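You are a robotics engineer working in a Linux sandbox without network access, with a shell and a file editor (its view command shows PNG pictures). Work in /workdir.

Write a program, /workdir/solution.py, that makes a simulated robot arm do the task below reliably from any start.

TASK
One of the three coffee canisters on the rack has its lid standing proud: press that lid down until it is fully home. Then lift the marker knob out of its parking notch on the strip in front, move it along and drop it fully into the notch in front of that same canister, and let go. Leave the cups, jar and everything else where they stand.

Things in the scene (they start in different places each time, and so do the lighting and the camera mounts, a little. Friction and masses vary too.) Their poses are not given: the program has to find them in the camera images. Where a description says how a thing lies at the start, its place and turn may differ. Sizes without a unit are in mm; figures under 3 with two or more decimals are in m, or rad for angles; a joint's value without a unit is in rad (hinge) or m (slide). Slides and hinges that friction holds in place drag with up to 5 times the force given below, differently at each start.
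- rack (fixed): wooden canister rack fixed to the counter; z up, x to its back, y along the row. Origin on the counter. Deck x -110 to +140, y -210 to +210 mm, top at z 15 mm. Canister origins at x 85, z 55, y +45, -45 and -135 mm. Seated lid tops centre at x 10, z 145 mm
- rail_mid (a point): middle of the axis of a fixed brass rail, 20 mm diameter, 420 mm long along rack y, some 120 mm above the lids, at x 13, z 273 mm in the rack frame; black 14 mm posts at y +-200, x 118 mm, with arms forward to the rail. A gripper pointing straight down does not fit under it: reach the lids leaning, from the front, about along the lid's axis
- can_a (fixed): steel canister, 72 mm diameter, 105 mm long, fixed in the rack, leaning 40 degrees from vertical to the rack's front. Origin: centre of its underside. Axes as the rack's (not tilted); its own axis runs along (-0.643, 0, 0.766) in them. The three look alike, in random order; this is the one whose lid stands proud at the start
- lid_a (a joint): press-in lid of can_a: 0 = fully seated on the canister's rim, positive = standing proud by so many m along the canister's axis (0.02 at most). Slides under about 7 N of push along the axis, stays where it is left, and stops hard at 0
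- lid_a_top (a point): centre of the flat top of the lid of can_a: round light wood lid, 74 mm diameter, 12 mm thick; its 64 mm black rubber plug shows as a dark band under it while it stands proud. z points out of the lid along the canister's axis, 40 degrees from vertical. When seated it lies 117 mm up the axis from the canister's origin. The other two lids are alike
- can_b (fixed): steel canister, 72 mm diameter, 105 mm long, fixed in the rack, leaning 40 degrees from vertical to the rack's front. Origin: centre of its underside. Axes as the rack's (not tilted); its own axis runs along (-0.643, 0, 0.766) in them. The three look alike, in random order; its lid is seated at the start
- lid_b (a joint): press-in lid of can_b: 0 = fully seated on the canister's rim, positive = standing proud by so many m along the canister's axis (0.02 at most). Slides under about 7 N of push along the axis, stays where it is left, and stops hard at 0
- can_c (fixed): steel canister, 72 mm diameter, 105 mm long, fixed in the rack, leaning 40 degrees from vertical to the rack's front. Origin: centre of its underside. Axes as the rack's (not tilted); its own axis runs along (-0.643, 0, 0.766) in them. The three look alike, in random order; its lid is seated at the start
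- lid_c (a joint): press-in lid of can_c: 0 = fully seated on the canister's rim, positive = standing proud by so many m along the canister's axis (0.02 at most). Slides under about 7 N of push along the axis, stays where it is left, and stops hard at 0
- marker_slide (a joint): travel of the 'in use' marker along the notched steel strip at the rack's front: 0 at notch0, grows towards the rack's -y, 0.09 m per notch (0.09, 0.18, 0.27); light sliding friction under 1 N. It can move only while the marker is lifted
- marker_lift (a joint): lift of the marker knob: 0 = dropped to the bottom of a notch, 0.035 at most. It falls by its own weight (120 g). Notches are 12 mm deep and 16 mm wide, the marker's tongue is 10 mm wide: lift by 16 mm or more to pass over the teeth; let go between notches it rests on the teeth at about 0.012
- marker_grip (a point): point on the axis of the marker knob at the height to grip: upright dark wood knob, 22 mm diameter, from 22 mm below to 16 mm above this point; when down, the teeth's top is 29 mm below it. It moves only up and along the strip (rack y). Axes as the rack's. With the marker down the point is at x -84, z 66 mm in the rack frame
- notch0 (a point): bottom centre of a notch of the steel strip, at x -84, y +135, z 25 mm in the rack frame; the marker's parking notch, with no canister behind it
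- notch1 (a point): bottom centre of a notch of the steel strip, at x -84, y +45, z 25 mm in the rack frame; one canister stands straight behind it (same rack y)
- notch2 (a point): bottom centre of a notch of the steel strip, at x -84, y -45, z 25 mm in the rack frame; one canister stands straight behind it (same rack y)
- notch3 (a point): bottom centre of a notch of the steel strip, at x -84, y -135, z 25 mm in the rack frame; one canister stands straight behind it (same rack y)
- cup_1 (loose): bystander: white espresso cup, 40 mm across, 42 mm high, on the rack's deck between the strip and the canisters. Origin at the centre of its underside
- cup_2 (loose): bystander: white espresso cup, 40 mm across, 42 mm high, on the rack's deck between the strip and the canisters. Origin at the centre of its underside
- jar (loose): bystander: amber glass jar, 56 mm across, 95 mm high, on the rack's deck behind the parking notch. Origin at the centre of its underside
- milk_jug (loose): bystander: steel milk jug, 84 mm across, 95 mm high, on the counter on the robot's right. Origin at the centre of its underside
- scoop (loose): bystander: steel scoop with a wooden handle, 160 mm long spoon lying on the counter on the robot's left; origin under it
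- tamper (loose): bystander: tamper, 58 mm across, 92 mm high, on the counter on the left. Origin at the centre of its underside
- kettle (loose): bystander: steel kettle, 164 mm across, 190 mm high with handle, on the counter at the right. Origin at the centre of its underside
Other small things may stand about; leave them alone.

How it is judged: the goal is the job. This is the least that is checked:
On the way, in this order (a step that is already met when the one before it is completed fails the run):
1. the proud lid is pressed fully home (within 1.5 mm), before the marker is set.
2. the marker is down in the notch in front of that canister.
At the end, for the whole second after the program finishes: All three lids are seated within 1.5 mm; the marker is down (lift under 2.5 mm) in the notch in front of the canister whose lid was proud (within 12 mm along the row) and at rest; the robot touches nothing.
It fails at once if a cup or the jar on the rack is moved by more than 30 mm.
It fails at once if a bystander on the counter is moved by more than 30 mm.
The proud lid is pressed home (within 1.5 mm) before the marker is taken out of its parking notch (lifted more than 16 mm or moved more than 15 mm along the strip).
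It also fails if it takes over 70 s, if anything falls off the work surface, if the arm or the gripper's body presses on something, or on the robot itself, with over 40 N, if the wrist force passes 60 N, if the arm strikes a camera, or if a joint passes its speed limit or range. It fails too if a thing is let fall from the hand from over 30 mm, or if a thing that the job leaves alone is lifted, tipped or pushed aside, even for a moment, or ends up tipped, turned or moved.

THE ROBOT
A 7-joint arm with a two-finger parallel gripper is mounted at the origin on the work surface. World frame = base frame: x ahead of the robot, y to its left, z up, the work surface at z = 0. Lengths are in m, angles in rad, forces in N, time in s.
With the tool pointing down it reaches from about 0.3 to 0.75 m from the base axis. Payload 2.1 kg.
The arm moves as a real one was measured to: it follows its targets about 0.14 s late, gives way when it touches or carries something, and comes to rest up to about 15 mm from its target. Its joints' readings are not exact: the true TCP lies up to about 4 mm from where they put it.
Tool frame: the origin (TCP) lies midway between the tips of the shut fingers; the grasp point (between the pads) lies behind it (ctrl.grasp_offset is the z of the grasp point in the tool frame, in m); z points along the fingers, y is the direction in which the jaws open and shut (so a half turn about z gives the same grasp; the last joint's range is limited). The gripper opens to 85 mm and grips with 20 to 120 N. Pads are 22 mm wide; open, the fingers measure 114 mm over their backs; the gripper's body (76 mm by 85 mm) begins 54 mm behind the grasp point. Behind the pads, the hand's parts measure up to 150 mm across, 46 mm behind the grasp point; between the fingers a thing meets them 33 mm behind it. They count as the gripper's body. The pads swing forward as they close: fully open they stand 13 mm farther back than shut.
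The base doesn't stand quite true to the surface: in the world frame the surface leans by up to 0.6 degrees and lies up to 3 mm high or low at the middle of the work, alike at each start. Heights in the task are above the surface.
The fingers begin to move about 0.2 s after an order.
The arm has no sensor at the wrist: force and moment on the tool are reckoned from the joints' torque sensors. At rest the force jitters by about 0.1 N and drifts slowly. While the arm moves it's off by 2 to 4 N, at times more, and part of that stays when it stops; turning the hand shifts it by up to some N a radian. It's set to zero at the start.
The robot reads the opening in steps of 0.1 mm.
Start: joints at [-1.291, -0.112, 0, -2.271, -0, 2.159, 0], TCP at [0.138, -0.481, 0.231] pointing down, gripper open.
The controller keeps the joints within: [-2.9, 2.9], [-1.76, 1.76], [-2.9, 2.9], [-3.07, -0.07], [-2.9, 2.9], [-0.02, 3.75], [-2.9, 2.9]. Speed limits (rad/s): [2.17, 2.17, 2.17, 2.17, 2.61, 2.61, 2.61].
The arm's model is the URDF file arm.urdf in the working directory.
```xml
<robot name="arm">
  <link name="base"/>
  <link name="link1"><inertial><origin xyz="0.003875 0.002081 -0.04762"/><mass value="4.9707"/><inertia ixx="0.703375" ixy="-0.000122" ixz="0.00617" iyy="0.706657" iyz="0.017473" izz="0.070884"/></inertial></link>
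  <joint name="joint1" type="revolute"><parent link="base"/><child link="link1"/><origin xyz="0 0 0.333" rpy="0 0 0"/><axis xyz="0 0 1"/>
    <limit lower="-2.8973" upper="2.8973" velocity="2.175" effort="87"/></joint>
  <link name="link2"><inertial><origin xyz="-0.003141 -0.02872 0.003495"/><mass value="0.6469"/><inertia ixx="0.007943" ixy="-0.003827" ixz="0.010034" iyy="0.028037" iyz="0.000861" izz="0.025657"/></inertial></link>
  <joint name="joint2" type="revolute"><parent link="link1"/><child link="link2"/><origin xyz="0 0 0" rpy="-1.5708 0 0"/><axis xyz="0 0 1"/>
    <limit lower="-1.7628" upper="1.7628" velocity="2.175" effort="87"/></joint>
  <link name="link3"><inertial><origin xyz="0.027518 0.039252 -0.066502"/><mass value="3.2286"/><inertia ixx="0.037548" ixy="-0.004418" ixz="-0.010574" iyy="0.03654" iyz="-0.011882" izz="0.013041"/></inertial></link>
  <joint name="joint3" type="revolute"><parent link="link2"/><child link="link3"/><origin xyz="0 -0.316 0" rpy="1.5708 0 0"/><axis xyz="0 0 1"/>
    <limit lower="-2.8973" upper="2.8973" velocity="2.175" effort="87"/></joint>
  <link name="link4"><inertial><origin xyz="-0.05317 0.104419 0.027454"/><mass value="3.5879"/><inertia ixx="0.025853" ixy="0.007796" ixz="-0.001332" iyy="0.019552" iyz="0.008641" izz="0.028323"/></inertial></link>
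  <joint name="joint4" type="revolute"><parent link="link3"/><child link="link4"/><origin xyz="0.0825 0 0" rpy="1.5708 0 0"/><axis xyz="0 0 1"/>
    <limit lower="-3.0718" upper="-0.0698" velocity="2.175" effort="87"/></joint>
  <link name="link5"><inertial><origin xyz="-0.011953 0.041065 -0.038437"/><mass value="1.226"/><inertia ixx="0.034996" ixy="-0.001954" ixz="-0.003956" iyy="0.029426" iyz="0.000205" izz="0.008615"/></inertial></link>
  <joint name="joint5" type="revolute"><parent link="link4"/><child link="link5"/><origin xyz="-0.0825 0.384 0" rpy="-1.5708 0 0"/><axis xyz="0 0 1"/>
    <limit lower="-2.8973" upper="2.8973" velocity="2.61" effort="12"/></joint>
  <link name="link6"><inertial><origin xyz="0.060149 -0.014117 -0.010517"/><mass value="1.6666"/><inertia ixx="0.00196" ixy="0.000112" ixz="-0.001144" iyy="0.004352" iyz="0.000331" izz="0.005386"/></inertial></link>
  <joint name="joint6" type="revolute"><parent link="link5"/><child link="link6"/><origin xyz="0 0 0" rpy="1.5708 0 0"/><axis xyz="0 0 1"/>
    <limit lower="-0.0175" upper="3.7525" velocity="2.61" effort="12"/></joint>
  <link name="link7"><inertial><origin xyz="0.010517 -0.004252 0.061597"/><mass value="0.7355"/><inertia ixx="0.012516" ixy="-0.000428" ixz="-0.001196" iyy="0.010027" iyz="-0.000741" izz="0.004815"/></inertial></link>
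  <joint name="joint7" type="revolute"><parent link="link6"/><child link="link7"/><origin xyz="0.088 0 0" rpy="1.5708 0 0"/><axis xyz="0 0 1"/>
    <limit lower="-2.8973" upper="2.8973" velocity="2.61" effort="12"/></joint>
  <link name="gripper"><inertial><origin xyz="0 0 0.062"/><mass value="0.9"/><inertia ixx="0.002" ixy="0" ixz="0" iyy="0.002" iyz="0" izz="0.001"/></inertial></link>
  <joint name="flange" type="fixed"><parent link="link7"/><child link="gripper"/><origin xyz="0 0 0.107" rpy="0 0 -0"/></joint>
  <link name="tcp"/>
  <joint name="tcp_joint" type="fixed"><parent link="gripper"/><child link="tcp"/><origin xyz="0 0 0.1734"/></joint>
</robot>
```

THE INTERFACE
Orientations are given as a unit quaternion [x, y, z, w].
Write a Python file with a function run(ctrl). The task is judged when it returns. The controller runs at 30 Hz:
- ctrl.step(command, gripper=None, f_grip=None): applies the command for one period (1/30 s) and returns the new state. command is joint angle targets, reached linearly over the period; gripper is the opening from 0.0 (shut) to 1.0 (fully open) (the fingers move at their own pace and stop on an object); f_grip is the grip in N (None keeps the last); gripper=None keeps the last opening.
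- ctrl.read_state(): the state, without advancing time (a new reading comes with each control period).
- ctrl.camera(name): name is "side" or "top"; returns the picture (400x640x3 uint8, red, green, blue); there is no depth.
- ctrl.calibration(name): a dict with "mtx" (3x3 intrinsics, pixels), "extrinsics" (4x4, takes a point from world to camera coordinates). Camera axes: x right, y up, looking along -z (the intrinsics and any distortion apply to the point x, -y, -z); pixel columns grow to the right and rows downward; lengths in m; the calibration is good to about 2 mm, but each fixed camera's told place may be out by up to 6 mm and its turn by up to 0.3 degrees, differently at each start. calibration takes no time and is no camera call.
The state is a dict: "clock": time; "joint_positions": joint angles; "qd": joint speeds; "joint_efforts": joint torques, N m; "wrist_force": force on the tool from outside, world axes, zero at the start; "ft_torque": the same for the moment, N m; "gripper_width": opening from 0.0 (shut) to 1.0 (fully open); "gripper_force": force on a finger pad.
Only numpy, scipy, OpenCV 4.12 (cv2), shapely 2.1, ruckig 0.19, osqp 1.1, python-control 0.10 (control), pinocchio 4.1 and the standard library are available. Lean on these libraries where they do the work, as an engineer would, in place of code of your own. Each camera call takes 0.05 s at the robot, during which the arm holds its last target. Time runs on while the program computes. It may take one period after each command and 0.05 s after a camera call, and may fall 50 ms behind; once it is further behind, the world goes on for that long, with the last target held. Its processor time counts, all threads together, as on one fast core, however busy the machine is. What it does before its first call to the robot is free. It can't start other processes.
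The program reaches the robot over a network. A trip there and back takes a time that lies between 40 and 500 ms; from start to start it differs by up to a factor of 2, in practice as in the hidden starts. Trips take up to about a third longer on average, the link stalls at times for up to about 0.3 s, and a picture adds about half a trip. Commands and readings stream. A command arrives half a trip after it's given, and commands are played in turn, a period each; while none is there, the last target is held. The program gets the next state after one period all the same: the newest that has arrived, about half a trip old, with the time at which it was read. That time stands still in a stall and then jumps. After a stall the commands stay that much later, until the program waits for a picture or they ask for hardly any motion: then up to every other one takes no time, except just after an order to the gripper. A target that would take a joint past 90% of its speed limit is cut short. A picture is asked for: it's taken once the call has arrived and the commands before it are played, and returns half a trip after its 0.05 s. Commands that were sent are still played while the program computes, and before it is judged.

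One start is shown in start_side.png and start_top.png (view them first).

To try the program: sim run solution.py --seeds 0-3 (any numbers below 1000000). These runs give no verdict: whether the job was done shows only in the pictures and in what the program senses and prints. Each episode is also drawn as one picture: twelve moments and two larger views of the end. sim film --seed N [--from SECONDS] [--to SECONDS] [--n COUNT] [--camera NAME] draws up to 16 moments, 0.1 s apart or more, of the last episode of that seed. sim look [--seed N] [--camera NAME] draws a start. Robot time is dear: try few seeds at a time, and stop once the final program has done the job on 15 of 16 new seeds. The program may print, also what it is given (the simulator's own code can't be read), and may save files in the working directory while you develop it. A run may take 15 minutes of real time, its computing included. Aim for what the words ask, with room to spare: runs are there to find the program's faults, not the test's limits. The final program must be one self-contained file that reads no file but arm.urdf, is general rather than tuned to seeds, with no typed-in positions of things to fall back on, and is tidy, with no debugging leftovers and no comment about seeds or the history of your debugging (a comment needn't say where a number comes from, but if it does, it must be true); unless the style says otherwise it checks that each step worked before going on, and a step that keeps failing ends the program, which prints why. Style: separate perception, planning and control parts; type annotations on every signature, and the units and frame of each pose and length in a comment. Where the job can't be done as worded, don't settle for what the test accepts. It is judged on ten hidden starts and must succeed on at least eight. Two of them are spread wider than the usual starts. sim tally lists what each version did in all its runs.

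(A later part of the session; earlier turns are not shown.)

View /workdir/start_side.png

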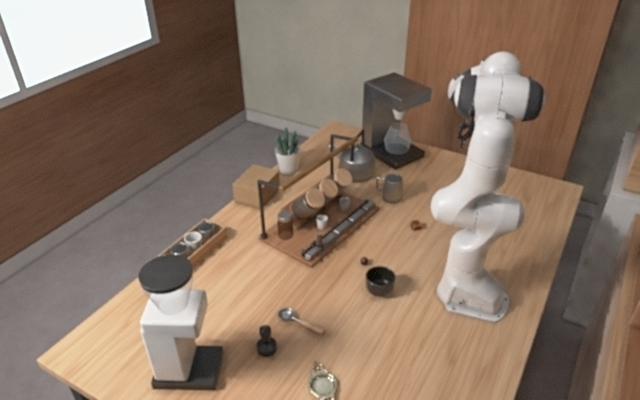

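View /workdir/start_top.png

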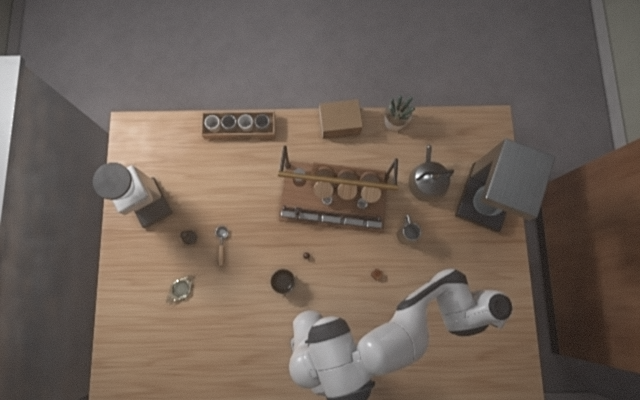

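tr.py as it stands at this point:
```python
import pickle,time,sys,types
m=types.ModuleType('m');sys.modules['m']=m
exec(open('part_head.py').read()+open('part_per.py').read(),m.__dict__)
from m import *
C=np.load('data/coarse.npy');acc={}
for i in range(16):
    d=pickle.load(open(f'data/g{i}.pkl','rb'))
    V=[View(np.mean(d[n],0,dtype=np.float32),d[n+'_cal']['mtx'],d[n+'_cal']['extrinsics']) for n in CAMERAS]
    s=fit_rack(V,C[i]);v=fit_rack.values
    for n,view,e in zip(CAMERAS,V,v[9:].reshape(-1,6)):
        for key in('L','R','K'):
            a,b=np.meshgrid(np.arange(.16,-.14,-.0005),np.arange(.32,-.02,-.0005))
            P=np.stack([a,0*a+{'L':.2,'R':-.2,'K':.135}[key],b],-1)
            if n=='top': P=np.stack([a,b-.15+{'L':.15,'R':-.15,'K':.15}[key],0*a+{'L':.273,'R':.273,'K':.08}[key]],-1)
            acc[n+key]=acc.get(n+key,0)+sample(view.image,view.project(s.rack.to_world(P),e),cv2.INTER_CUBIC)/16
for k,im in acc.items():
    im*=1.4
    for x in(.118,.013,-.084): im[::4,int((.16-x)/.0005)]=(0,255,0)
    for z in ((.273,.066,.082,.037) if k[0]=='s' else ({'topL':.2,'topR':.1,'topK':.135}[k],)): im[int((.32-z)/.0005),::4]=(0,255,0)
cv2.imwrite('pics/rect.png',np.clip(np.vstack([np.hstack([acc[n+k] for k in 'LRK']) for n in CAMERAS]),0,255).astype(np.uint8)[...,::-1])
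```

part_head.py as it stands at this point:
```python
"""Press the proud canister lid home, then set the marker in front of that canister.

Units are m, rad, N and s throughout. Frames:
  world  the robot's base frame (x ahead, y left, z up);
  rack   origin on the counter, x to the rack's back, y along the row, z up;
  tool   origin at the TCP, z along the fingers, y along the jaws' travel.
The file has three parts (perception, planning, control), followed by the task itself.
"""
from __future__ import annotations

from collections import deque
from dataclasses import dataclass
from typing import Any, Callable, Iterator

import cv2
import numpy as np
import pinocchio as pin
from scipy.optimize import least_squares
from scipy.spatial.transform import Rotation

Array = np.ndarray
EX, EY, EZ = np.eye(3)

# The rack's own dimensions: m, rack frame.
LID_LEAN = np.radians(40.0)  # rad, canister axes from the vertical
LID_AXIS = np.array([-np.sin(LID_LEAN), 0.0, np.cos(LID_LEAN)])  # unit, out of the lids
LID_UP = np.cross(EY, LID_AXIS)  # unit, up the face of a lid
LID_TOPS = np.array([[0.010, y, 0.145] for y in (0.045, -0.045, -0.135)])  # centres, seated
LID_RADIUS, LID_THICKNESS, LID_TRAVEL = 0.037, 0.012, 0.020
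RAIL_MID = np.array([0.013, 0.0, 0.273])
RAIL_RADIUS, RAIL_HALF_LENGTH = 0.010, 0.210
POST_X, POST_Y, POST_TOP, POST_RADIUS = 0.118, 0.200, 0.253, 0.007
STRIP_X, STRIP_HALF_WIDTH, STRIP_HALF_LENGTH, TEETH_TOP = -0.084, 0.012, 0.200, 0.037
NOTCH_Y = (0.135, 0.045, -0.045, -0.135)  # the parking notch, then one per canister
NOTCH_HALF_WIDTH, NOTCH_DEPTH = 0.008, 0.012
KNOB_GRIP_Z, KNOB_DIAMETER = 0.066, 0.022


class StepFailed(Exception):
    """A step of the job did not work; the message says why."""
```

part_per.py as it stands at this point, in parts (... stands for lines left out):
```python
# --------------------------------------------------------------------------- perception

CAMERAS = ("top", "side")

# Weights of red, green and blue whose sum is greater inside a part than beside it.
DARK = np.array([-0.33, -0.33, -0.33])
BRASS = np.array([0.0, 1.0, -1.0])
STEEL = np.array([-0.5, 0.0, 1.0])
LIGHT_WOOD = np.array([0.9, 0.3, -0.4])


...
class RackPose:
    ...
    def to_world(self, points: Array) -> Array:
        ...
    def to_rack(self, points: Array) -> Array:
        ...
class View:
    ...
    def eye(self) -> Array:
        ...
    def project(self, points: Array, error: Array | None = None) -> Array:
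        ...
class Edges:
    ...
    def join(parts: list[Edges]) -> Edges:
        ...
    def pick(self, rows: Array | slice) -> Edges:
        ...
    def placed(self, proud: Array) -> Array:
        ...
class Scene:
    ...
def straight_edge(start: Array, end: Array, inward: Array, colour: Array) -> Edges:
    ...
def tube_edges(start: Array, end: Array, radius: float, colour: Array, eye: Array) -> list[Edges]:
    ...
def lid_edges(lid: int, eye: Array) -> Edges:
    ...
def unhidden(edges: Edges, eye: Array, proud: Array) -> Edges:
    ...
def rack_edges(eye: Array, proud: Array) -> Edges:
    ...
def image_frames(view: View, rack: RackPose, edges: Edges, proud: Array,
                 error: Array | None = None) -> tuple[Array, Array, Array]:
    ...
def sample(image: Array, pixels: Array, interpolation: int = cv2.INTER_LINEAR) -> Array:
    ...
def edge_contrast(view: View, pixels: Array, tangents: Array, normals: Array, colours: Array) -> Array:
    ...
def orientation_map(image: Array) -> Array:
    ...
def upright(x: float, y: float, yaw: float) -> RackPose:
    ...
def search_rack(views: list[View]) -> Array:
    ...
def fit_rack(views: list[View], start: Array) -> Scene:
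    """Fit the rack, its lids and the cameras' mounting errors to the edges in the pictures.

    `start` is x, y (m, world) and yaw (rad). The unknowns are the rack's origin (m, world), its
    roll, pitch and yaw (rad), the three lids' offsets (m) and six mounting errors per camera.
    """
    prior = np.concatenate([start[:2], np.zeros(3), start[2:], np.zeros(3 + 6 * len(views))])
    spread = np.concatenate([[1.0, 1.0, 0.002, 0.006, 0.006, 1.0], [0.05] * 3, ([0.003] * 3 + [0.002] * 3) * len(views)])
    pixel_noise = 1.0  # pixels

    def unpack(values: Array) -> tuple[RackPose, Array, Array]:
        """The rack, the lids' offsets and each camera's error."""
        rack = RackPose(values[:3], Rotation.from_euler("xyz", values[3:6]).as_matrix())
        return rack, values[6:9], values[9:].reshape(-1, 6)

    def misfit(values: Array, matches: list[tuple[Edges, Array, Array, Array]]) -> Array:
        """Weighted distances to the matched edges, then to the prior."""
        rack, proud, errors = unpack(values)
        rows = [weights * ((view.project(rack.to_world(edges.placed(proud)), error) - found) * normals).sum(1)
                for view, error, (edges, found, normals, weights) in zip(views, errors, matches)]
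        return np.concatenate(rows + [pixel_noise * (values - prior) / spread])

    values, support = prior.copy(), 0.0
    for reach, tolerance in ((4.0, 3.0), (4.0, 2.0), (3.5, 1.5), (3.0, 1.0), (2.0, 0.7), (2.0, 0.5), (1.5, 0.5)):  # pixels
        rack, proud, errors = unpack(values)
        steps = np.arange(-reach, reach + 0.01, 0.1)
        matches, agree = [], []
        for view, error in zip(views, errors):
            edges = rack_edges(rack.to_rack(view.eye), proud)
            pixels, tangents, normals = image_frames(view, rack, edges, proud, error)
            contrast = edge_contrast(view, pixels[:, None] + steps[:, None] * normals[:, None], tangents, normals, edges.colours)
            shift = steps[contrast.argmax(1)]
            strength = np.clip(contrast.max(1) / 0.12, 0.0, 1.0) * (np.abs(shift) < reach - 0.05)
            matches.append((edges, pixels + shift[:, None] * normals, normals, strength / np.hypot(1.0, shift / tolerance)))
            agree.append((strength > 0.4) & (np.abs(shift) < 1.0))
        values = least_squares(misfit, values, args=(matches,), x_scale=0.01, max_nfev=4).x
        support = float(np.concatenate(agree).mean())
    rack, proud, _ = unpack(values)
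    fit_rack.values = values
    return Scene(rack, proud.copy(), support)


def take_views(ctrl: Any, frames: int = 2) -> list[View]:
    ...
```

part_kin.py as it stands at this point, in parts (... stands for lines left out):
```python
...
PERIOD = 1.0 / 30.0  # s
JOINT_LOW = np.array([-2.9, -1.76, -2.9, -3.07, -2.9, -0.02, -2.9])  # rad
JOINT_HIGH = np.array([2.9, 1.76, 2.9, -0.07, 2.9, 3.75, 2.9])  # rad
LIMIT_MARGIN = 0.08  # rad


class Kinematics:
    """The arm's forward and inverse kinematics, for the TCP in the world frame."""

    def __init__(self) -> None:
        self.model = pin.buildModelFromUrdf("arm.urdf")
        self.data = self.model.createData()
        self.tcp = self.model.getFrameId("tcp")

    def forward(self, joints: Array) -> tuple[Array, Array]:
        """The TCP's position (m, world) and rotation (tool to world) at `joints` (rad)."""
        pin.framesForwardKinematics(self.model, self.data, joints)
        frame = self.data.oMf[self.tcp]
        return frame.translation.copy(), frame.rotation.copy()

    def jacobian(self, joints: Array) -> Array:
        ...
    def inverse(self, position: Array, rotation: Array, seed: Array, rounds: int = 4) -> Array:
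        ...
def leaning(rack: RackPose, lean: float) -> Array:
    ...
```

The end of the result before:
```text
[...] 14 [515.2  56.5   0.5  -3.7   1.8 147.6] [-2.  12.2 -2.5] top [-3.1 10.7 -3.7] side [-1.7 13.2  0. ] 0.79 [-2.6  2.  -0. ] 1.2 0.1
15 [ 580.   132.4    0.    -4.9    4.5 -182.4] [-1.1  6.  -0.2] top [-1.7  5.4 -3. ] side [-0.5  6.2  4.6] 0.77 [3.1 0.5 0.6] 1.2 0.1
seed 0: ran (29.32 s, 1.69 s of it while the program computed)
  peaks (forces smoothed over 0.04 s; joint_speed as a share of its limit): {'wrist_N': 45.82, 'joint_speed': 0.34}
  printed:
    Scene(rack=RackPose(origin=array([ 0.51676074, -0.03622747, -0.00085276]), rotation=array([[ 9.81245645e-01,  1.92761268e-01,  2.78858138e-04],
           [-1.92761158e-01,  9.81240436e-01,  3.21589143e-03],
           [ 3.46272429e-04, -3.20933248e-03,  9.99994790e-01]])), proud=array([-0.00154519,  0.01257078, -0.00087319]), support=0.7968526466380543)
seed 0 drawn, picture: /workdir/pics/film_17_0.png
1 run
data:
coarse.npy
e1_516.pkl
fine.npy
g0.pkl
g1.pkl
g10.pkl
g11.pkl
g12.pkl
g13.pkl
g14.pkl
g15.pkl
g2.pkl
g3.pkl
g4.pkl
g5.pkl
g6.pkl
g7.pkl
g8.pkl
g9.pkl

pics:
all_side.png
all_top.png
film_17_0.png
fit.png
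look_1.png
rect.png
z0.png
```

```bash
cd /workdir; python3 -c "import matplotlib" ; cat > plot.py <<'E'
import numpy as np,cv2
def plot(panels,fn,W=1800,H=260):
    out=[]
    for title,x,ys in panels:
        im=np.full((H,W,3),255,np.uint8);ys=np.array(ys,float);x=np.array(x,float);lo,hi=np.nanmin(ys),np.nanmax(ys)+1e-9
        X=lambda v:60+(v-x.min())/(x.max()-x.min())*(W-70);Y=lambda v:H-20-(v-lo)/(hi-lo)*(H-40)
        def ticks(a,b,n):
            s=10**np.floor(np.log10((b-a)/n));s*=next(m for m in(1,2,5,10) if (b-a)/(s*m)<=n);return np.arange(np.ceil(a/s)*s,b,s)
        for v in ticks(lo,hi,9): cv2.line(im,(60,int(Y(v))),(W,int(Y(v))),(220,)*3);cv2.putText(im,f'{v:.4g}',(2,int(Y(v))+4),0,.4,(0,0,0))
        for v in ticks(x.min(),x.max(),32): cv2.line(im,(int(X(v)),0),(int(X(v)),H-20),(220,)*3);cv2.putText(im,f'{v:.4g}',(int(X(v))-8,H-5),0,.4,(0,0,0))
        for y,c in zip(ys,[(0,0,255),(0,160,0),(255,0,0),(0,0,0),(200,0,200),(0,160,220),(200,200,0)]):
            cv2.polylines(im,[np.c_[X(x),Y(y)].astype(np.int32)],False,c,1,cv2.LINE_AA)
        cv2.putText(im,title,(70,14),0,.5,(0,0,0));out.append(im)
    cv2.imwrite(fn,np.vstack(out))
E
cat > a1.py <<'E'
import pickle,sys,types
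m=types.ModuleType('m');sys.modules['m']=m
exec(''.join(open(f'part_{p}.py').read() for p in('head','per','kin')),m.__dict__)
from m import *
from plot import plot
log,o,R,pr=pickle.load(open('data/e1_516.pkl','rb'));K=Kinematics();rack=RackPose(o,R);B=np.array([LID_UP,EY,LID_AXIS])
log=log[100:];t=np.arange(len(log))/30
qc=np.array([l[1] for l in log]);qm=np.array([l[2]['joint_positions'] for l in log]);F=np.array([l[2]['wrist_force'] for l in log])@R@B.T
pc,pm=[(rack.to_rack(np.array([K.forward(q)[0] for q in Q]))-LID_TOPS[1])@B.T*1e3 for Q in(qc,qm)]
plot([('lat cmd/meas',t[35:],[*pc[35:,:2].T,*pm[35:,:2].T]),('axis cmd/meas',t,[pc[:,2],pm[:,2]]),('err',t,(pc-pm).T),('qerr mrad',t[40:],(qc-qm)[40:].T*1e3),('F',t,F.T),('F vs pos',pm[380:,2],[F[380:,2]])],'pics/p.png')
print(qm[-1]);
i=[k for k,l in enumerate(log) if l[0]=='back'][0]-1
J=K.jacobian(qm[i]);s=log[i][2];print(J.T@np.r_[s['wrist_force'],s['ft_torque']],(qc-qm)[i],s['ft_torque'])
E
python3 a1.py
```

View /workdir/pics/p.png

View /workdir/pics/film_17_0.png

```text
[-2.60998569e-01 -2.52289457e-01  1.21205252e-01 -2.89522838e+00
  3.76711060e-04  3.25017969e+00  4.85543332e-02]
[ -0.63719848  -0.76795935  -0.63071796 -13.69978323   0.50750539
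  -5.66857521  -0.21465822] [ 0.01058664  0.16739616 -0.01731087  0.11704114 -0.02484972  0.03549689
  0.02267371] [ 0.42355174  5.02166216 -0.07388618]
```

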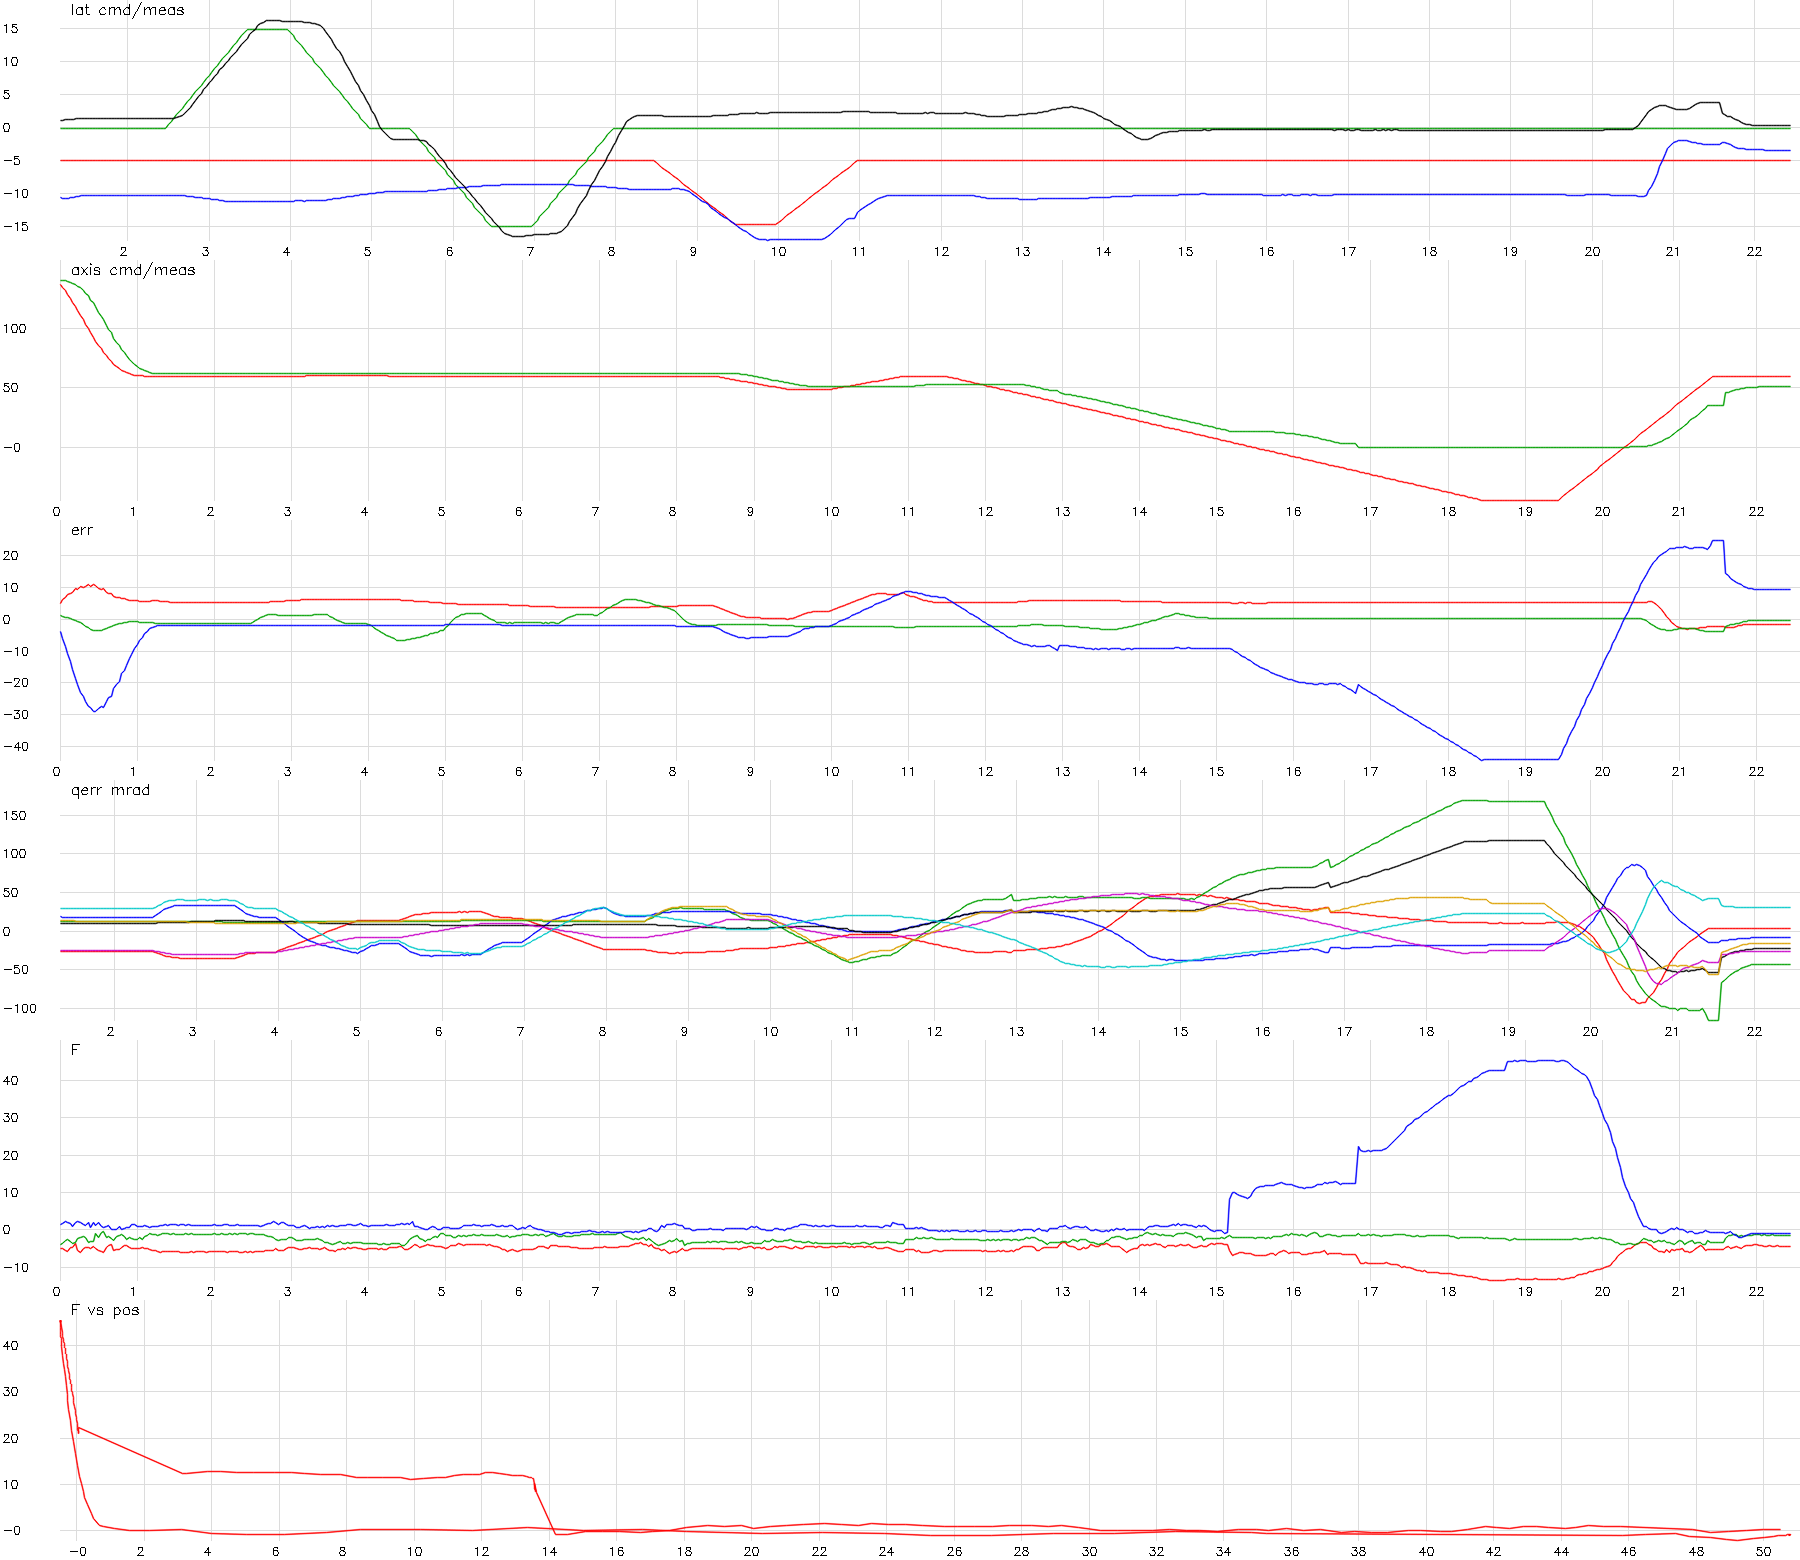

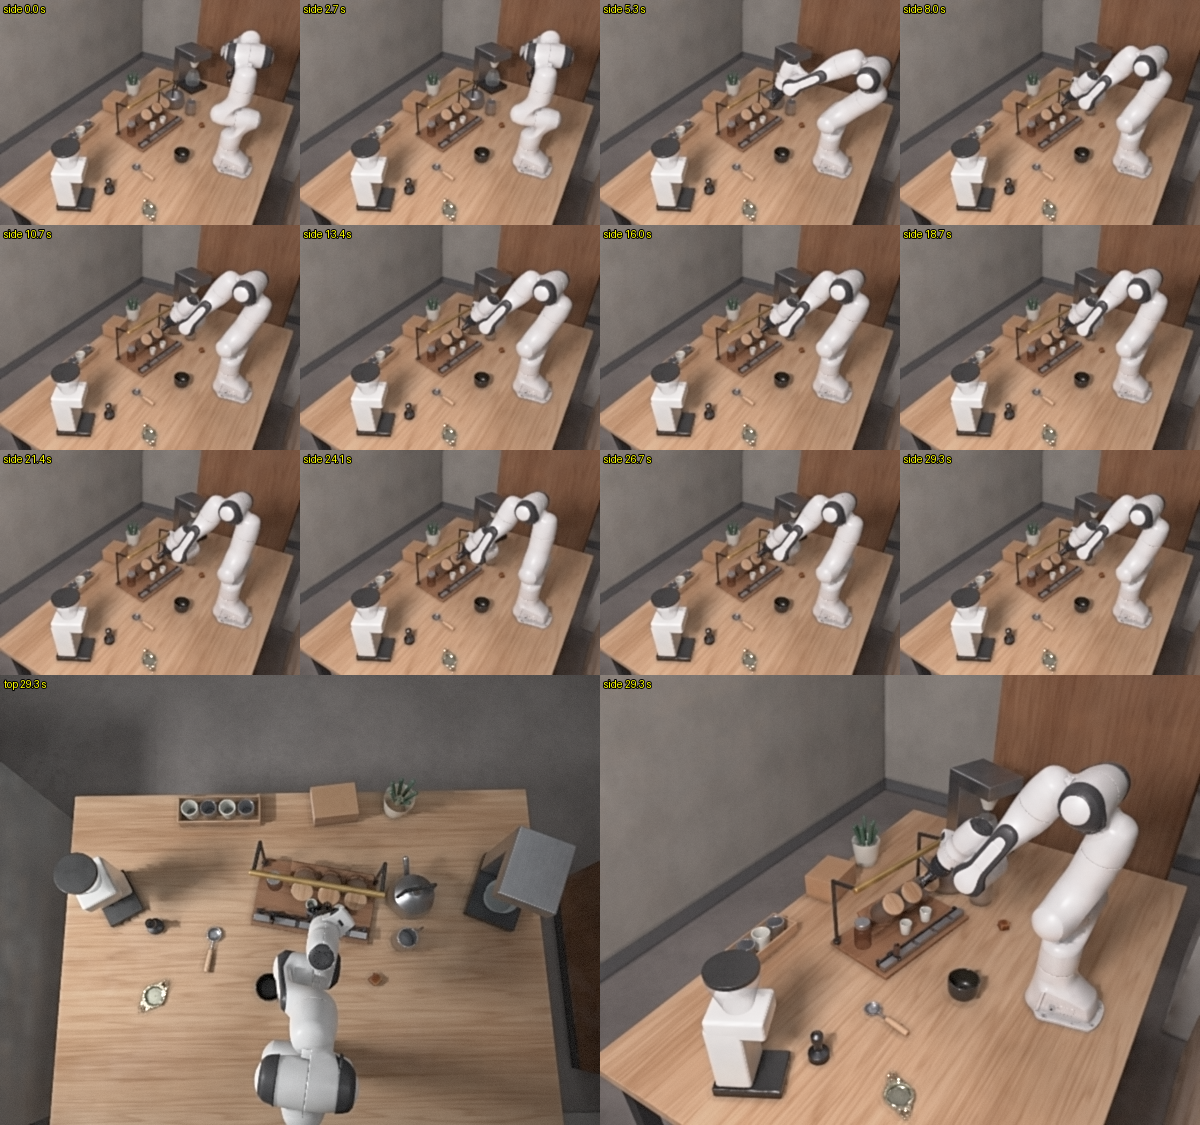

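```bash
cd /workdir; python3 - <<'E'
s=open('part_head.py').read()
s=s.replace('''from collections import deque
from dataclasses import dataclass
from typing import Any, Callable, Iterator
''','''from dataclasses import dataclass
from typing import Any, Iterator
''').replace("import pinocchio as pin\n","import pinocchio as pin\nimport ruckig\n")
open('part_head.py','w').write(s)
s=open('part_per.py').read()
s=s.replace("    fit_rack.values = values\n","")
s+='''def observe(ctrl: Any) -> Scene:
    """Find the rack and how far each lid stands out, looking again if the fit is poor."""
    for _ in range(3):
        views = take_views(ctrl)
        scene = fit_rack(views, search_rack(views))
        if scene.support >= MIN_SUPPORT:
            return scene
    raise StepFailed(f"the rack was not found: only {scene.support:.0%} of its outline matches the pictures")


'''
s=s.replace('''CAMERAS = ("top", "side")
''','''CAMERAS = ("top", "side")
MIN_SUPPORT = 0.5  # share of the rack's outline that must be found
''')
open('part_per.py','w').write(s)
E
cat > part_kin.py <<'E'
# ----------------------------------------------------------------------------- planning

PERIOD = 1.0 / 30.0  # s
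JOINT_LOW = np.array([-2.9, -1.76, -2.9, -3.07, -2.9, -0.02, -2.9]) + 0.07  # rad, with a margin
JOINT_HIGH = np.array([2.9, 1.76, 2.9, -0.07, 2.9, 3.75, 2.9]) - 0.07  # rad, with a margin

PRESS_LEAN = np.radians(35.0)  # rad from the vertical: the hand passes under the rail
KNOB_LEAN = np.radians(10.0)  # rad from the vertical: the wrist stays in front of the rail
PRESS_BELOW_CENTRE = 0.004  # m down the lid's face, away from the rail
PRESS_STANDOFF = LID_TRAVEL + 0.025  # m out from the seated lid, along its axis
KNOB_TCP_Z = KNOB_GRIP_Z - 0.010  # m, rack: the pads cover the knob's upper two thirds
KNOB_STANDOFF = 0.055  # m above the gripping pose
CARRY_LIFT = 0.025  # m: between the teeth's top and the end of the marker's travel


@dataclass(frozen=True)
class Pose:
    """A pose of the tool, with the jaws along the row."""

    position: Array  # TCP, m, rack
    lean: float  # rad from the vertical, the hand towards the rack's front

    def shifted(self, offset: Array) -> Pose:
        """This pose moved by `offset` (m, rack axes)."""
        return Pose(self.position + offset, self.lean)

    def towards(self, other: Pose, share: float) -> Pose:
        """The pose that lies `share` of the way to `other`."""
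        return Pose(self.position + share * (other.position - self.position), self.lean + share * (other.lean - self.lean))

    def rotation(self) -> Array:
        """3x3, takes tool axes to rack axes."""
        return Rotation.from_rotvec(-self.lean * EY).as_matrix() @ np.diag([1.0, -1.0, -1.0])


def front_pose(lid: int) -> Pose:
    """In front of a canister, clear of the rail and above everything on the deck."""
    return Pose(np.array([-0.110, LID_TOPS[lid, 1], 0.190]), KNOB_LEAN)


def press_pose(lid: int) -> Pose:
    """The shut fingertips on a seated lid."""
    return Pose(LID_TOPS[lid] - PRESS_BELOW_CENTRE * LID_UP, PRESS_LEAN)


def knob_pose() -> Pose:
    """The pads on either side of the parked knob."""
    return Pose(np.array([STRIP_X + (KNOB_GRIP_Z - KNOB_TCP_Z) * np.tan(KNOB_LEAN), NOTCH_Y[0], KNOB_TCP_Z]), KNOB_LEAN)


def progress(distance: float, speed: float) -> Array:
    """Share of a smooth rest-to-rest move done after each period (m and m/s, or rad and rad/s)."""
    distance = max(distance, 1e-4)
    request = ruckig.InputParameter(1)
    request.current_position, request.target_position = [0.0], [distance]
    request.max_velocity, request.max_acceleration, request.max_jerk = [speed], [2.5 * speed], [12.0 * speed]
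    trajectory = ruckig.Trajectory(1)
    ruckig.Ruckig(1).calculate(request, trajectory)
    times = np.arange(PERIOD, trajectory.duration + PERIOD, PERIOD)
    return np.array([trajectory.at_time(min(t, trajectory.duration))[0][0] for t in times]) / distance


class Kinematics:
    """The arm's forward and inverse kinematics, for the TCP in the world frame."""

    TASK_WEIGHTS = np.array([1.0, 1.0, 1.0, 0.1, 0.1, 0.1])  # per m of shift, per rad of turn
    POSTURE_WEIGHTS = np.diag([0.0, 0.0, 0.025, 0.0, 0.008, 0.0, 0.0])  # per rad away from zero

    def __init__(self) -> None:
        self.model = pin.buildModelFromUrdf("arm.urdf")
        self.data = self.model.createData()
        self.tcp = self.model.getFrameId("tcp")

    def forward(self, joints: Array) -> tuple[Array, Array]:
        """The TCP's position (m, world) and rotation (tool to world) at `joints` (rad)."""
        pin.framesForwardKinematics(self.model, self.data, joints)
        frame = self.data.oMf[self.tcp]
        return frame.translation.copy(), frame.rotation.copy()

    def inverse(self, position: Array, rotation: Array, guess: Array) -> Array:
        """Joints (rad) near `guess` for a TCP position (m, world) and rotation (tool to world).

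        The position comes first. The rotation gives a little to keep the elbow up and the wrist
        untwisted, which keeps the joints calm where the wrist is almost straight.
        """

        def misfit(joints: Array) -> Array:
            """Weighted pose error, then weighted posture."""
            here, turned = self.forward(joints)
            error = np.concatenate([here - position, pin.log3(turned @ rotation.T)])
            return np.concatenate([self.TASK_WEIGHTS * error, self.POSTURE_WEIGHTS @ joints])

        def slope(joints: Array) -> Array:
            """The misfit's derivative."""
            jacobian = pin.computeFrameJacobian(self.model, self.data, joints, self.tcp, pin.LOCAL_WORLD_ALIGNED)
            return np.vstack([self.TASK_WEIGHTS[:, None] * jacobian, self.POSTURE_WEIGHTS])

        start = np.clip(guess, JOINT_LOW, JOINT_HIGH)
        return least_squares(misfit, start, slope, bounds=(JOINT_LOW, JOINT_HIGH), ftol=1e-7, xtol=1e-6, max_nfev=40).x


E
cat > part_ctl.py <<'E'
# ------------------------------------------------------------------------------ control

FULL_OPENING = 0.085  # m between the pads
GRIP_FORCE = 40.0  # N
BUMP_FORCE = 22.0  # N: more than this on a move means that something is in the way
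MAX_JOINT_STEP = 1.5 * PERIOD  # rad per period
MAX_TRIM = 0.030  # m per axis
TIME_ALLOWED = 67.0  # s

# Projectors (rack axes) onto the directions in which the position error is corrected.
FREE = np.eye(3)
ON_STRIP = np.diag([0.0, 1.0, 1.0])  # the marker's guide fixes x
ALONG_STRIP = np.diag([0.0, 1.0, 0.0])
UPWARD = np.diag([0.0, 0.0, 1.0])
NO_AXES = np.zeros((3, 3))


def across(axes: Array, direction: Array) -> Array:
    """The projector `axes` without its part along the unit `direction`."""
    flatten = np.eye(3) - np.outer(direction, direction)
    return flatten @ axes @ flatten


class Arm:
    """Moves the tool in the rack frame.

    The arm is soft and its joints stick, so it stops short of its targets. A trim, the integral of
    the position error, is added to the goal to make up for that. While the tool moves only the
    error across its path is integrated, which the link's delay does not affect.
    """

    def __init__(self, ctrl: Any, kinematics: Kinematics, rack: RackPose, round_trip: float) -> None:
        """`round_trip` is the link's delay there and back (s)."""
        self.ctrl, self.kinematics, self.rack = ctrl, kinematics, rack
        self.lag = 0.2 + round_trip  # s from a command to the reading that shows it
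        self.state = ctrl.read_state()
        self.command = np.array(self.state["joint_positions"])  # rad
        self.fresh = True  # whether the last period brought a new reading
        self.goal = Pose(self.position, 0.0)
        self.trim = np.zeros(3)  # m, rack axes
        self.force_zero = np.zeros(3)  # N, world axes
        self.opening = FULL_OPENING  # m, as ordered

    @property
    def position(self) -> Array:
        """The measured TCP (m, rack)."""
        return self.rack.to_rack(self.kinematics.forward(np.asarray(self.state["joint_positions"]))[0])

    @property
    def force(self) -> Array:
        """The outside force on the tool (N, rack axes)."""
        return (self.state["wrist_force"] - self.force_zero) @ self.rack.rotation

    @property
    def width(self) -> float:
        """The measured opening (m)."""
        return self.state["gripper_width"] * FULL_OPENING

    def send(self, joints: Array) -> None:
        """Command `joints` (rad) for one period."""
        step = joints - self.command
        self.command = self.command + step / max(1.0, np.abs(step).max() / MAX_JOINT_STEP)
        state = self.ctrl.step(self.command, gripper=self.opening / FULL_OPENING, f_grip=GRIP_FORCE)
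        self.fresh, self.state = state["clock"] > self.state["clock"], state

    def solve(self, pose: Pose) -> Array:
        """The joints (rad) for `pose`."""
        return self.kinematics.inverse(self.rack.to_world(pose.position), self.rack.rotation @ pose.rotation(), self.command)

    def track(self, axes: Array) -> None:
        """Command the goal for one period, trimming the error along `axes`."""
        if self.state["clock"] > TIME_ALLOWED:
            raise StepFailed("time has run out")
        if self.fresh:
            change = 0.55 * PERIOD / self.lag * axes @ (self.goal.position - self.position)
            self.trim = np.clip(self.trim + change, -MAX_TRIM, MAX_TRIM)
        self.send(self.solve(self.goal.shifted(self.trim)))

    def check_clear(self) -> None:
        """Fail if the tool has run into something."""
        if np.linalg.norm(self.force) > BUMP_FORCE:
            raise StepFailed(f"the tool met {np.linalg.norm(self.force):.0f} N at {np.round(self.position, 3)} m in the rack frame")

    def wait(self, seconds: float, axes: Array = NO_AXES) -> None:
        """Hold the goal."""
        for _ in range(round(seconds / PERIOD)):
            self.track(axes)

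    def tare(self) -> None:
        """Take the present force reading as zero; the tool must touch nothing."""
        readings = []
        for _ in range(6):
            self.track(NO_AXES)
            readings.append(self.state["wrist_force"])
        self.force_zero = np.mean(readings, axis=0)

    def swing(self, goal: Pose) -> None:
        """Go to `goal` on a straight line in joint space."""
        start, end = self.command, self.solve(goal)
        for share in progress(np.abs(end - start).max(), 0.8):
            self.send(start + share * (end - start))
            self.check_clear()
        self.goal, self.trim = goal, np.zeros(3)

    def move(self, goal: Pose, speed: float, axes: Array = FREE, guarded: bool = True) -> None:
        """Go to `goal` on a straight line at up to `speed` (m/s), and let the arm catch up."""
        start = self.goal
        distance = float(np.linalg.norm(goal.position - start.position))
        sideways = across(axes, (goal.position - start.position) / max(distance, 1e-9))
        for share in np.concatenate([progress(distance, speed), np.ones(round(self.lag / PERIOD))]):
            self.goal = start.towards(goal, share)
            self.track(sideways)
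            if guarded:
                self.check_clear()

    def settle(self, tolerance: float, axes: Array = FREE) -> None:
        """Trim until the error along `axes` stays under `tolerance` (m); fail if it stays far over it."""
        within = 0
        for _ in range(round(12.0 * self.lag / PERIOD)):
            error = np.linalg.norm(axes @ (self.goal.position - self.position))
            within = within + self.fresh if error < tolerance else 0
            if within >= 5:
                return
            self.track(axes)
            self.check_clear()
        if error > 3.0 * tolerance:
            raise StepFailed(f"the tool stays {error * 1000:.0f} mm from {np.round(self.goal.position, 3)} m in the rack frame")

    def push(self, direction: Array, speed: float, reach: float, axes: Array = NO_AXES) -> Iterator[tuple[float, float]]:
        """Advance the goal along the unit `direction` (rack axes) until the caller stops or by `reach` (m).

        Yields the measured TCP's place along `direction` (m, rack) and the force against it (N) with
        each new reading. The goal slows down from `speed` (m/s) under load and waits while the link stalls.
        """
        sideways = across(axes, direction)
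        speed *= min(1.0, 0.35 / self.lag)
        while reach > 0.0:
            resistance = float(-self.force @ direction)
            if self.fresh:
                yield float(self.position @ direction), resistance
                step = speed * PERIOD * np.interp(resistance, (25.0, 40.0), (1.0, 0.5))
                self.goal, reach = self.goal.shifted(step * direction), reach - step
            self.track(sideways if resistance < 4.0 else NO_AXES)

    def touch(self, direction: Array, force: float, reach: float, axes: Array = NO_AXES) -> Array:
        """Push gently along `direction` until stopped by `force` (N); return the TCP there (m, rack)."""
        places: list[float] = []
        for place, resistance in self.push(direction, 0.014, reach, axes):
            places.append(place)
            stopped = len(places) > 4 and place - places[-5] < 0.0004
            if resistance > (force if stopped else 2.5 * force):
                return self.position
        raise StepFailed(f"nothing stopped the tool along {np.round(direction, 2)} in the rack frame")

    def set_opening(self, opening: float, seconds: float) -> None:
        """Bring the fingers to `opening` (m) over `seconds` and wait for them."""
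        for self.opening in np.linspace(self.opening, opening, round(seconds / PERIOD) + 1):
            self.track(NO_AXES)
        self.wait(self.lag + 0.3)

    def relax(self) -> None:
        """Take the load off whatever the tool is touching and stand still."""
        for _ in range(round(self.lag / PERIOD)):
            self.send(self.command)
        here = np.array(self.state["joint_positions"])
        for _ in range(15):
            self.send(here)


def measure_round_trip(ctrl: Any) -> float:
    """The link's delay there and back (s): a picture takes 0.05 s and one and a half trips."""
    clocks = []
    for _ in range(4):
        ctrl.camera(CAMERAS[0])
        clocks.append(ctrl.read_state()["clock"])
    return float(np.clip((np.median(np.diff(clocks)) - 0.05) / 1.5, 0.04, 0.7))


# ------------------------------------------------------------------------------ the job

LID_CONTACT_FORCE = 3.5  # N, under the least that slides a lid
LID_MAX_FORCE = 45.0  # N, over the most that slides a lid and under the wrist's limit
LID_STOP_RISE = 15.0  # N of added force without motion that mark the hard stop
LID_MIN_TRAVEL = 0.003  # m: a lid that gives less was seated already
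KNOB_OPENING = 0.056  # m between the pads on the way to and from the knob


def press_lid(arm: Arm, lid: int, seen_proud: float) -> tuple[float, float]:
    """Push a lid, seen to stand out by `seen_proud` (m), to its hard stop.

    Returns how far it moved and how far out from the expected seat it stopped (both m).
    """
    seat = press_pose(lid)
    standoff = seat.shifted(PRESS_STANDOFF * LID_AXIS)
    arm.move(standoff, 0.10)
    arm.tare()
    places, forces = np.empty(0), np.empty(0)
    for place, force in arm.push(-LID_AXIS, 0.016, PRESS_STANDOFF + 0.100, FREE):
        places, forces = np.append(places, place), np.append(forces, force)
        travel = place - places[forces < LID_CONTACT_FORCE].max(initial=places[0])
        sliding = forces[(places > place - 0.003) & (places < place - 0.001)]
        slid_home = travel > max(seen_proud - 0.003, LID_MIN_TRAVEL) and force > sliding.max(initial=0.0) + LID_STOP_RISE
        if force > LID_MAX_FORCE or (slid_home and sliding.size > 0):
            break
    else:
        raise StepFailed(f"lid {lid + 1} offered no hard stop")
    arm.wait(arm.lag)
    stop = float((arm.position - seat.position) @ LID_AXIS)
    arm.move(standoff, 0.08, NO_AXES, guarded=False)
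    arm.move(front_pose(lid), 0.12)
    print(f"lid {lid + 1}: moved {travel * 1000:.1f} mm, stopped at {force:.0f} N, {stop * 1000:+.1f} mm from the seat as seen")
    if abs(stop) > 0.012:
        raise StepFailed(f"the fingers stopped {stop * 1000:+.0f} mm from where lid {lid + 1} is seated")
    return travel, stop


def seat_proud_lid(arm: Arm, scene: Scene) -> tuple[int, Array]:
    """Press the lids, the proudest-looking first, until one gives.

    Returns that lid and a correction (m, rack axes) to the rack's place, from where the lid stopped.
    """
    order = [int(lid) for lid in np.argsort(-scene.proud)]
    arm.opening = 0.0
    arm.swing(front_pose(order[0]))
    for lid in order:
        arm.move(front_pose(lid), 0.12)
        travel, stop = press_lid(arm, lid, scene.proud[lid])
        if travel > LID_MIN_TRAVEL:
            return lid, 0.7 * stop * LID_AXIS
    raise StepFailed("none of the lids moved when pressed")


def holds_knob(arm: Arm) -> bool:
    """Whether the fingers are shut on something as thick as the knob."""
    return abs(arm.width - KNOB_DIAMETER) < 0.004


def grip_knob(arm: Arm, correction: Array) -> None:
    """Grip the parked knob; `correction` (m, rack axes) is added to its place as seen."""
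    for shift in (0.0, -0.008, 0.008):  # m, rack x
        grip = knob_pose().shifted(correction + shift * EX)
        above = grip.shifted(KNOB_STANDOFF * EZ)
        arm.opening = KNOB_OPENING
        arm.move(above, 0.12)
        arm.tare()
        arm.move(grip, 0.035)
        arm.settle(0.002)
        arm.tare()
        arm.set_opening(KNOB_DIAMETER - 0.008, 1.0)
        arm.set_opening(0.0, 0.0)
        if holds_knob(arm):
            return
        print(f"missed the knob: the fingers shut to {arm.width * 1000:.1f} mm")
        arm.set_opening(KNOB_OPENING, 0.3)
        arm.move(above, 0.06)
    raise StepFailed("the knob could not be gripped")


def centre_in_notch(arm: Arm) -> Array:
    """Feel both walls of the notch with the held marker; return the TCP (m, rack) midway between them."""
    left, right = (arm.touch(side * EY, 5.0, 0.045) for side in (1.0, -1.0))
    play = left[1] - right[1]
    print(f"parking notch: {play * 1000:.1f} mm of play, {((left[1] + right[1]) / 2 - NOTCH_Y[0]) * 1000:+.1f} mm from where it was seen")
    if play > 2.0 * NOTCH_HALF_WIDTH:
        raise StepFailed("the gripped thing is not held by a notch")
    middle = (left + right) / 2.0
    arm.move(Pose(middle, KNOB_LEAN), 0.03, NO_AXES)
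    return middle


def carry_marker(arm: Arm, parked: Array, notch: int) -> None:
    """Take the held marker from `parked` (TCP, m, rack) to the bottom of `notch`."""
    seat = Pose(parked + (NOTCH_Y[notch] - NOTCH_Y[0]) * EY, KNOB_LEAN)
    arm.move(Pose(parked + CARRY_LIFT * EZ, KNOB_LEAN), 0.03, ON_STRIP)
    arm.settle(0.003, UPWARD)
    for shift in (0.0, 0.004, -0.004, 0.008, -0.008):  # m, rack y
        if not holds_knob(arm):
            raise StepFailed("the knob slipped from the fingers")
        arm.move(seat.shifted(shift * EY + CARRY_LIFT * EZ), 0.06, ON_STRIP)
        arm.settle(0.0012, ALONG_STRIP)
        height = arm.touch(-EZ, 6.0, CARRY_LIFT + 0.045, ALONG_STRIP)[2] - parked[2]
        print(f"notch {notch}: the marker came down {height * 1000:+.1f} mm from its parked height")
        if abs(height) < NOTCH_DEPTH / 2.0 and holds_knob(arm):
            return
        arm.move(seat.shifted(shift * EY + CARRY_LIFT * EZ), 0.03, ON_STRIP)
        arm.settle(0.003, UPWARD)
    raise StepFailed(f"the marker would not go down into notch {notch}")


def release_knob(arm: Arm) -> None:
    """Ease off the seated marker, let go of it and rise clear."""
    arm.move(arm.goal.shifted(0.005 * EZ), 0.03, NO_AXES)
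    arm.set_opening(KNOB_OPENING, 0.6)
    if arm.width < KNOB_OPENING - 0.010:
        raise StepFailed("the fingers did not open")
    arm.move(Pose(np.array([STRIP_X - 0.010, arm.position[1], KNOB_TCP_Z + 0.090]), KNOB_LEAN), 0.07)
    arm.wait(0.3)


def run(ctrl: Any) -> None:
    """Do the job; if a step keeps failing, stop and say why."""
    kinematics = Kinematics()
    arm = None
    try:
        round_trip = measure_round_trip(ctrl)
        scene = observe(ctrl)
        print(f"rack at {np.round(scene.rack.origin, 3)} m, lids out by {np.round(scene.proud * 1000, 1)} mm")
        arm = Arm(ctrl, kinematics, scene.rack, round_trip)
        lid, correction = seat_proud_lid(arm, scene)
        grip_knob(arm, correction)
        carry_marker(arm, centre_in_notch(arm), lid + 1)
        release_knob(arm)
        print(f"done: lid {lid + 1} is home and the marker is in notch {lid + 1}")
    except StepFailed as failure:
        print(f"stopped: {failure}")
        if arm is not None:
            arm.relax()
E
cat > dev_tail.py <<'E'


import pickle as _pk, sys as _sys
_run=run; _log=[]; _send=Arm.send; _A=[]
def _s(self,j):
    _send(self,j); _A[:]=[self]
    _log.append((self.state['clock'],self.goal.position.copy(),self.position,self.trim.copy(),self.force,self.width,self.command.copy(),np.array(self.state['joint_positions']),self.state['gripper_force']))
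Arm.send=_s
def run(ctrl):
    _log.clear()
    try: _run(ctrl)
    finally:
        a=_A[0]; nm='data/L_%d_%d.pkl'%tuple(np.round(a.rack.origin[:2]*1e3)); print(nm,'lag',round(a.lag,2))
        _pk.dump((_log,a.rack.origin,a.rack.rotation),open(nm,'wb'))
E
cat > build.sh <<'E'
cat part_head.py part_per.py part_kin.py part_ctl.py > solution.py; cat solution.py dev_tail.py > dev.py
E
sh build.sh
cat > chk.py <<'E'
from solution import *
import solution as S,time,itertools
np.set_printoptions(precision=2,suppress=True,linewidth=200)
K=Kinematics();Q0=np.array([-1.291,-0.112,0,-2.271,0,2.159,0])
def segd(P,a,b):
    t=np.clip((P-a)@(b-a)/((b-a)@(b-a)),0,1);return np.linalg.norm(P-a-t[:,None]*(b-a),axis=1)
def clear(q,rack):
    p,R=K.forward(q);o=K.data.oMi
    pts=[(p-R[:,2]*d,r) for d,r in((.01,.02),(.04,.025),(.08,.042),(.11,.042),(.14,.042),(.18,.05),(.22,.05),(.28,.055))]+[(o[5].translation.copy(),.07)]
    P=rack.to_rack(np.array([a for a,_ in pts]));r=np.array([b for _,b in pts])
    return (segd(P,RAIL_MID-.21*EY,RAIL_MID+.21*EY)-r-.01).min()
for x,y,yaw in itertools.product((.47,.55,.65),(-.19,0,.19),(-.3,0,.3)):
    rack=upright(x,y,yaw);W=[]
    for lid in range(3):
        sol=lambda P,q:K.inverse(rack.to_world(P.position),rack.rotation@P.rotation(),q)
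        q=sol(front_pose(lid),Q0);c0=min(clear(Q0+s*(q-Q0),rack) for s in np.linspace(0,1,40));zmin=min(K.forward(Q0+s*(q-Q0))[0][2] for s in np.linspace(0,1,40))
        k=knob_pose();path=[front_pose(lid),press_pose(lid).shifted(.045*LID_AXIS),press_pose(lid),press_pose(lid).shifted(.045*LID_AXIS),front_pose(lid),k.shifted(.055*EZ),k,k.shifted(.025*EZ),k.shifted(.025*EZ-.09*(lid+1)*EY)]
        c=1;jump=0;pe=0;oe=[0,0];q4=0;t=time.time();n=0
        for i,(a,b) in enumerate(zip(path,path[1:])):
            for s in progress(np.linalg.norm(a.position-b.position),.12):
                P=a.towards(b,s);q2=sol(P,q);jump=max(jump,abs(q2-q).max()*30);q=q2;p,R=K.forward(q);n+=1
                pe=max(pe,np.linalg.norm(p-rack.to_world(P.position)));c=min(c,clear(q,rack));q4=min(q4,q[3])
                if i in(1,6,7): oe[i>1]=max(oe[i>1],np.degrees(np.linalg.norm(pin.log3(R.T@rack.rotation@P.rotation()))))
        W.append([-c0*1e3,-zmin*1e3,-c*1e3,jump,pe*1e3,*oe,-q4,(time.time()-t)/n*1e3])
    print(x,y,yaw,np.max(W,0))
E
echo "swingclear zmin clear qd poserr oerr_lid oerr_knob q4 ms"; OMP_NUM_THREADS=1 python3 chk.py
```

```text
swingclear zmin clear qd poserr oerr_lid oerr_knob q4 ms
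0.47 -0.19 -0.3 [ -66.82 -190.    -19.29    1.68    1.35    4.26    0.28    2.92    0.76]
0.47 -0.19 0 [ -84.83 -190.    -22.1     1.59    0.97    2.88    0.29    2.9     0.68]
0.47 -0.19 0.3 [ -84.8  -190.01  -25.5     1.36    0.48    1.41    0.63    2.96    0.66]
0.47 0 -0.3 [   9.82 -190.    -23.46   36.26    5.33    4.55    3.9     3.      0.96]
0.47 0 0 [ -55.34 -190.    -21.69    1.89    1.04    3.06    0.44    3.      0.82]
0.47 0 0.3 [ -84.45 -190.    -23.19   29.03    5.33    4.55    5.05    3.      1.09]
0.47 0.19 -0.3 [  44.57 -190.    -23.95    1.36    0.86    2.14    0.36    3.      0.61]
0.47 0.19 0 [  13.85 -190.    -22.1     2.95    0.97    2.88    0.33    3.      0.75]
0.47 0.19 0.3 [ -56.62 -190.    -19.29    1.21    1.35    4.26    0.37    2.92    0.81]
0.55 -0.19 -0.3 [ -79.34 -190.    -22.95    9.61    0.65    3.64    0.17    2.68    0.89]
0.55 -0.19 0 [ -84.86 -190.    -22.36    1.61    0.76    2.71    0.2     2.66    0.64]
0.55 -0.19 0.3 [ -84.82 -190.01  -25.33    1.39    0.4     1.41    0.45    2.73    0.64]
0.55 0 -0.3 [ -17.2  -190.    -21.18    1.6     0.98    3.27    0.27    2.85    0.71]
0.55 0 0 [ -73.28 -190.    -22.06    1.59    0.81    2.86    0.24    2.77    0.86]
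0.55 0 0.3 [ -84.85 -190.    -21.18    1.6     0.98    3.27    0.23    2.77    0.6 ]
0.55 0.19 -0.3 [  45.54 -190.01  -23.95    1.62    0.65    2.05    0.29    2.78    0.63]
0.55 0.19 0 [ -19.73 -190.    -22.36    2.63    0.76    3.18    0.22    2.76    0.79]
0.55 0.19 0.3 [ -76.23 -190.    -22.03    9.61    0.78    3.64    0.2     2.68    0.84]
0.65 -0.19 -0.3 [ -84.87 -190.    -25.24    0.96    0.34    1.78    0.09    2.36    0.63]
0.65 -0.19 0 [ -84.89 -190.    -24.29    1.2     0.44    2.01    0.11    2.36    0.6 ]
0.65 -0.19 0.3 [ -84.85 -190.    -25.55    1.25    0.29    1.23    0.23    2.41    0.59]
0.65 0 -0.3 [ -44.96 -190.    -23.54    1.79    0.54    2.62    0.15    2.53    0.64]
0.65 0 0 [ -84.18 -190.    -24.24    1.15    0.45    2.09    0.1     2.44    0.65]
0.65 0 0.3 [ -84.88 -190.    -23.54    1.34    0.54    2.27    0.13    2.45    0.59]
0.65 0.19 -0.3 [  26.65 -190.    -24.43    1.46    0.45    1.75    0.18    2.48    0.59]
0.65 0.19 0 [ -50.9  -190.    -24.29    1.2     0.44    2.01    0.12    2.44    0.66]
0.65 0.19 0.3 [ -84.94 -190.    -25.13    1.03    0.34    1.69    0.08    2.36    0.63]
```

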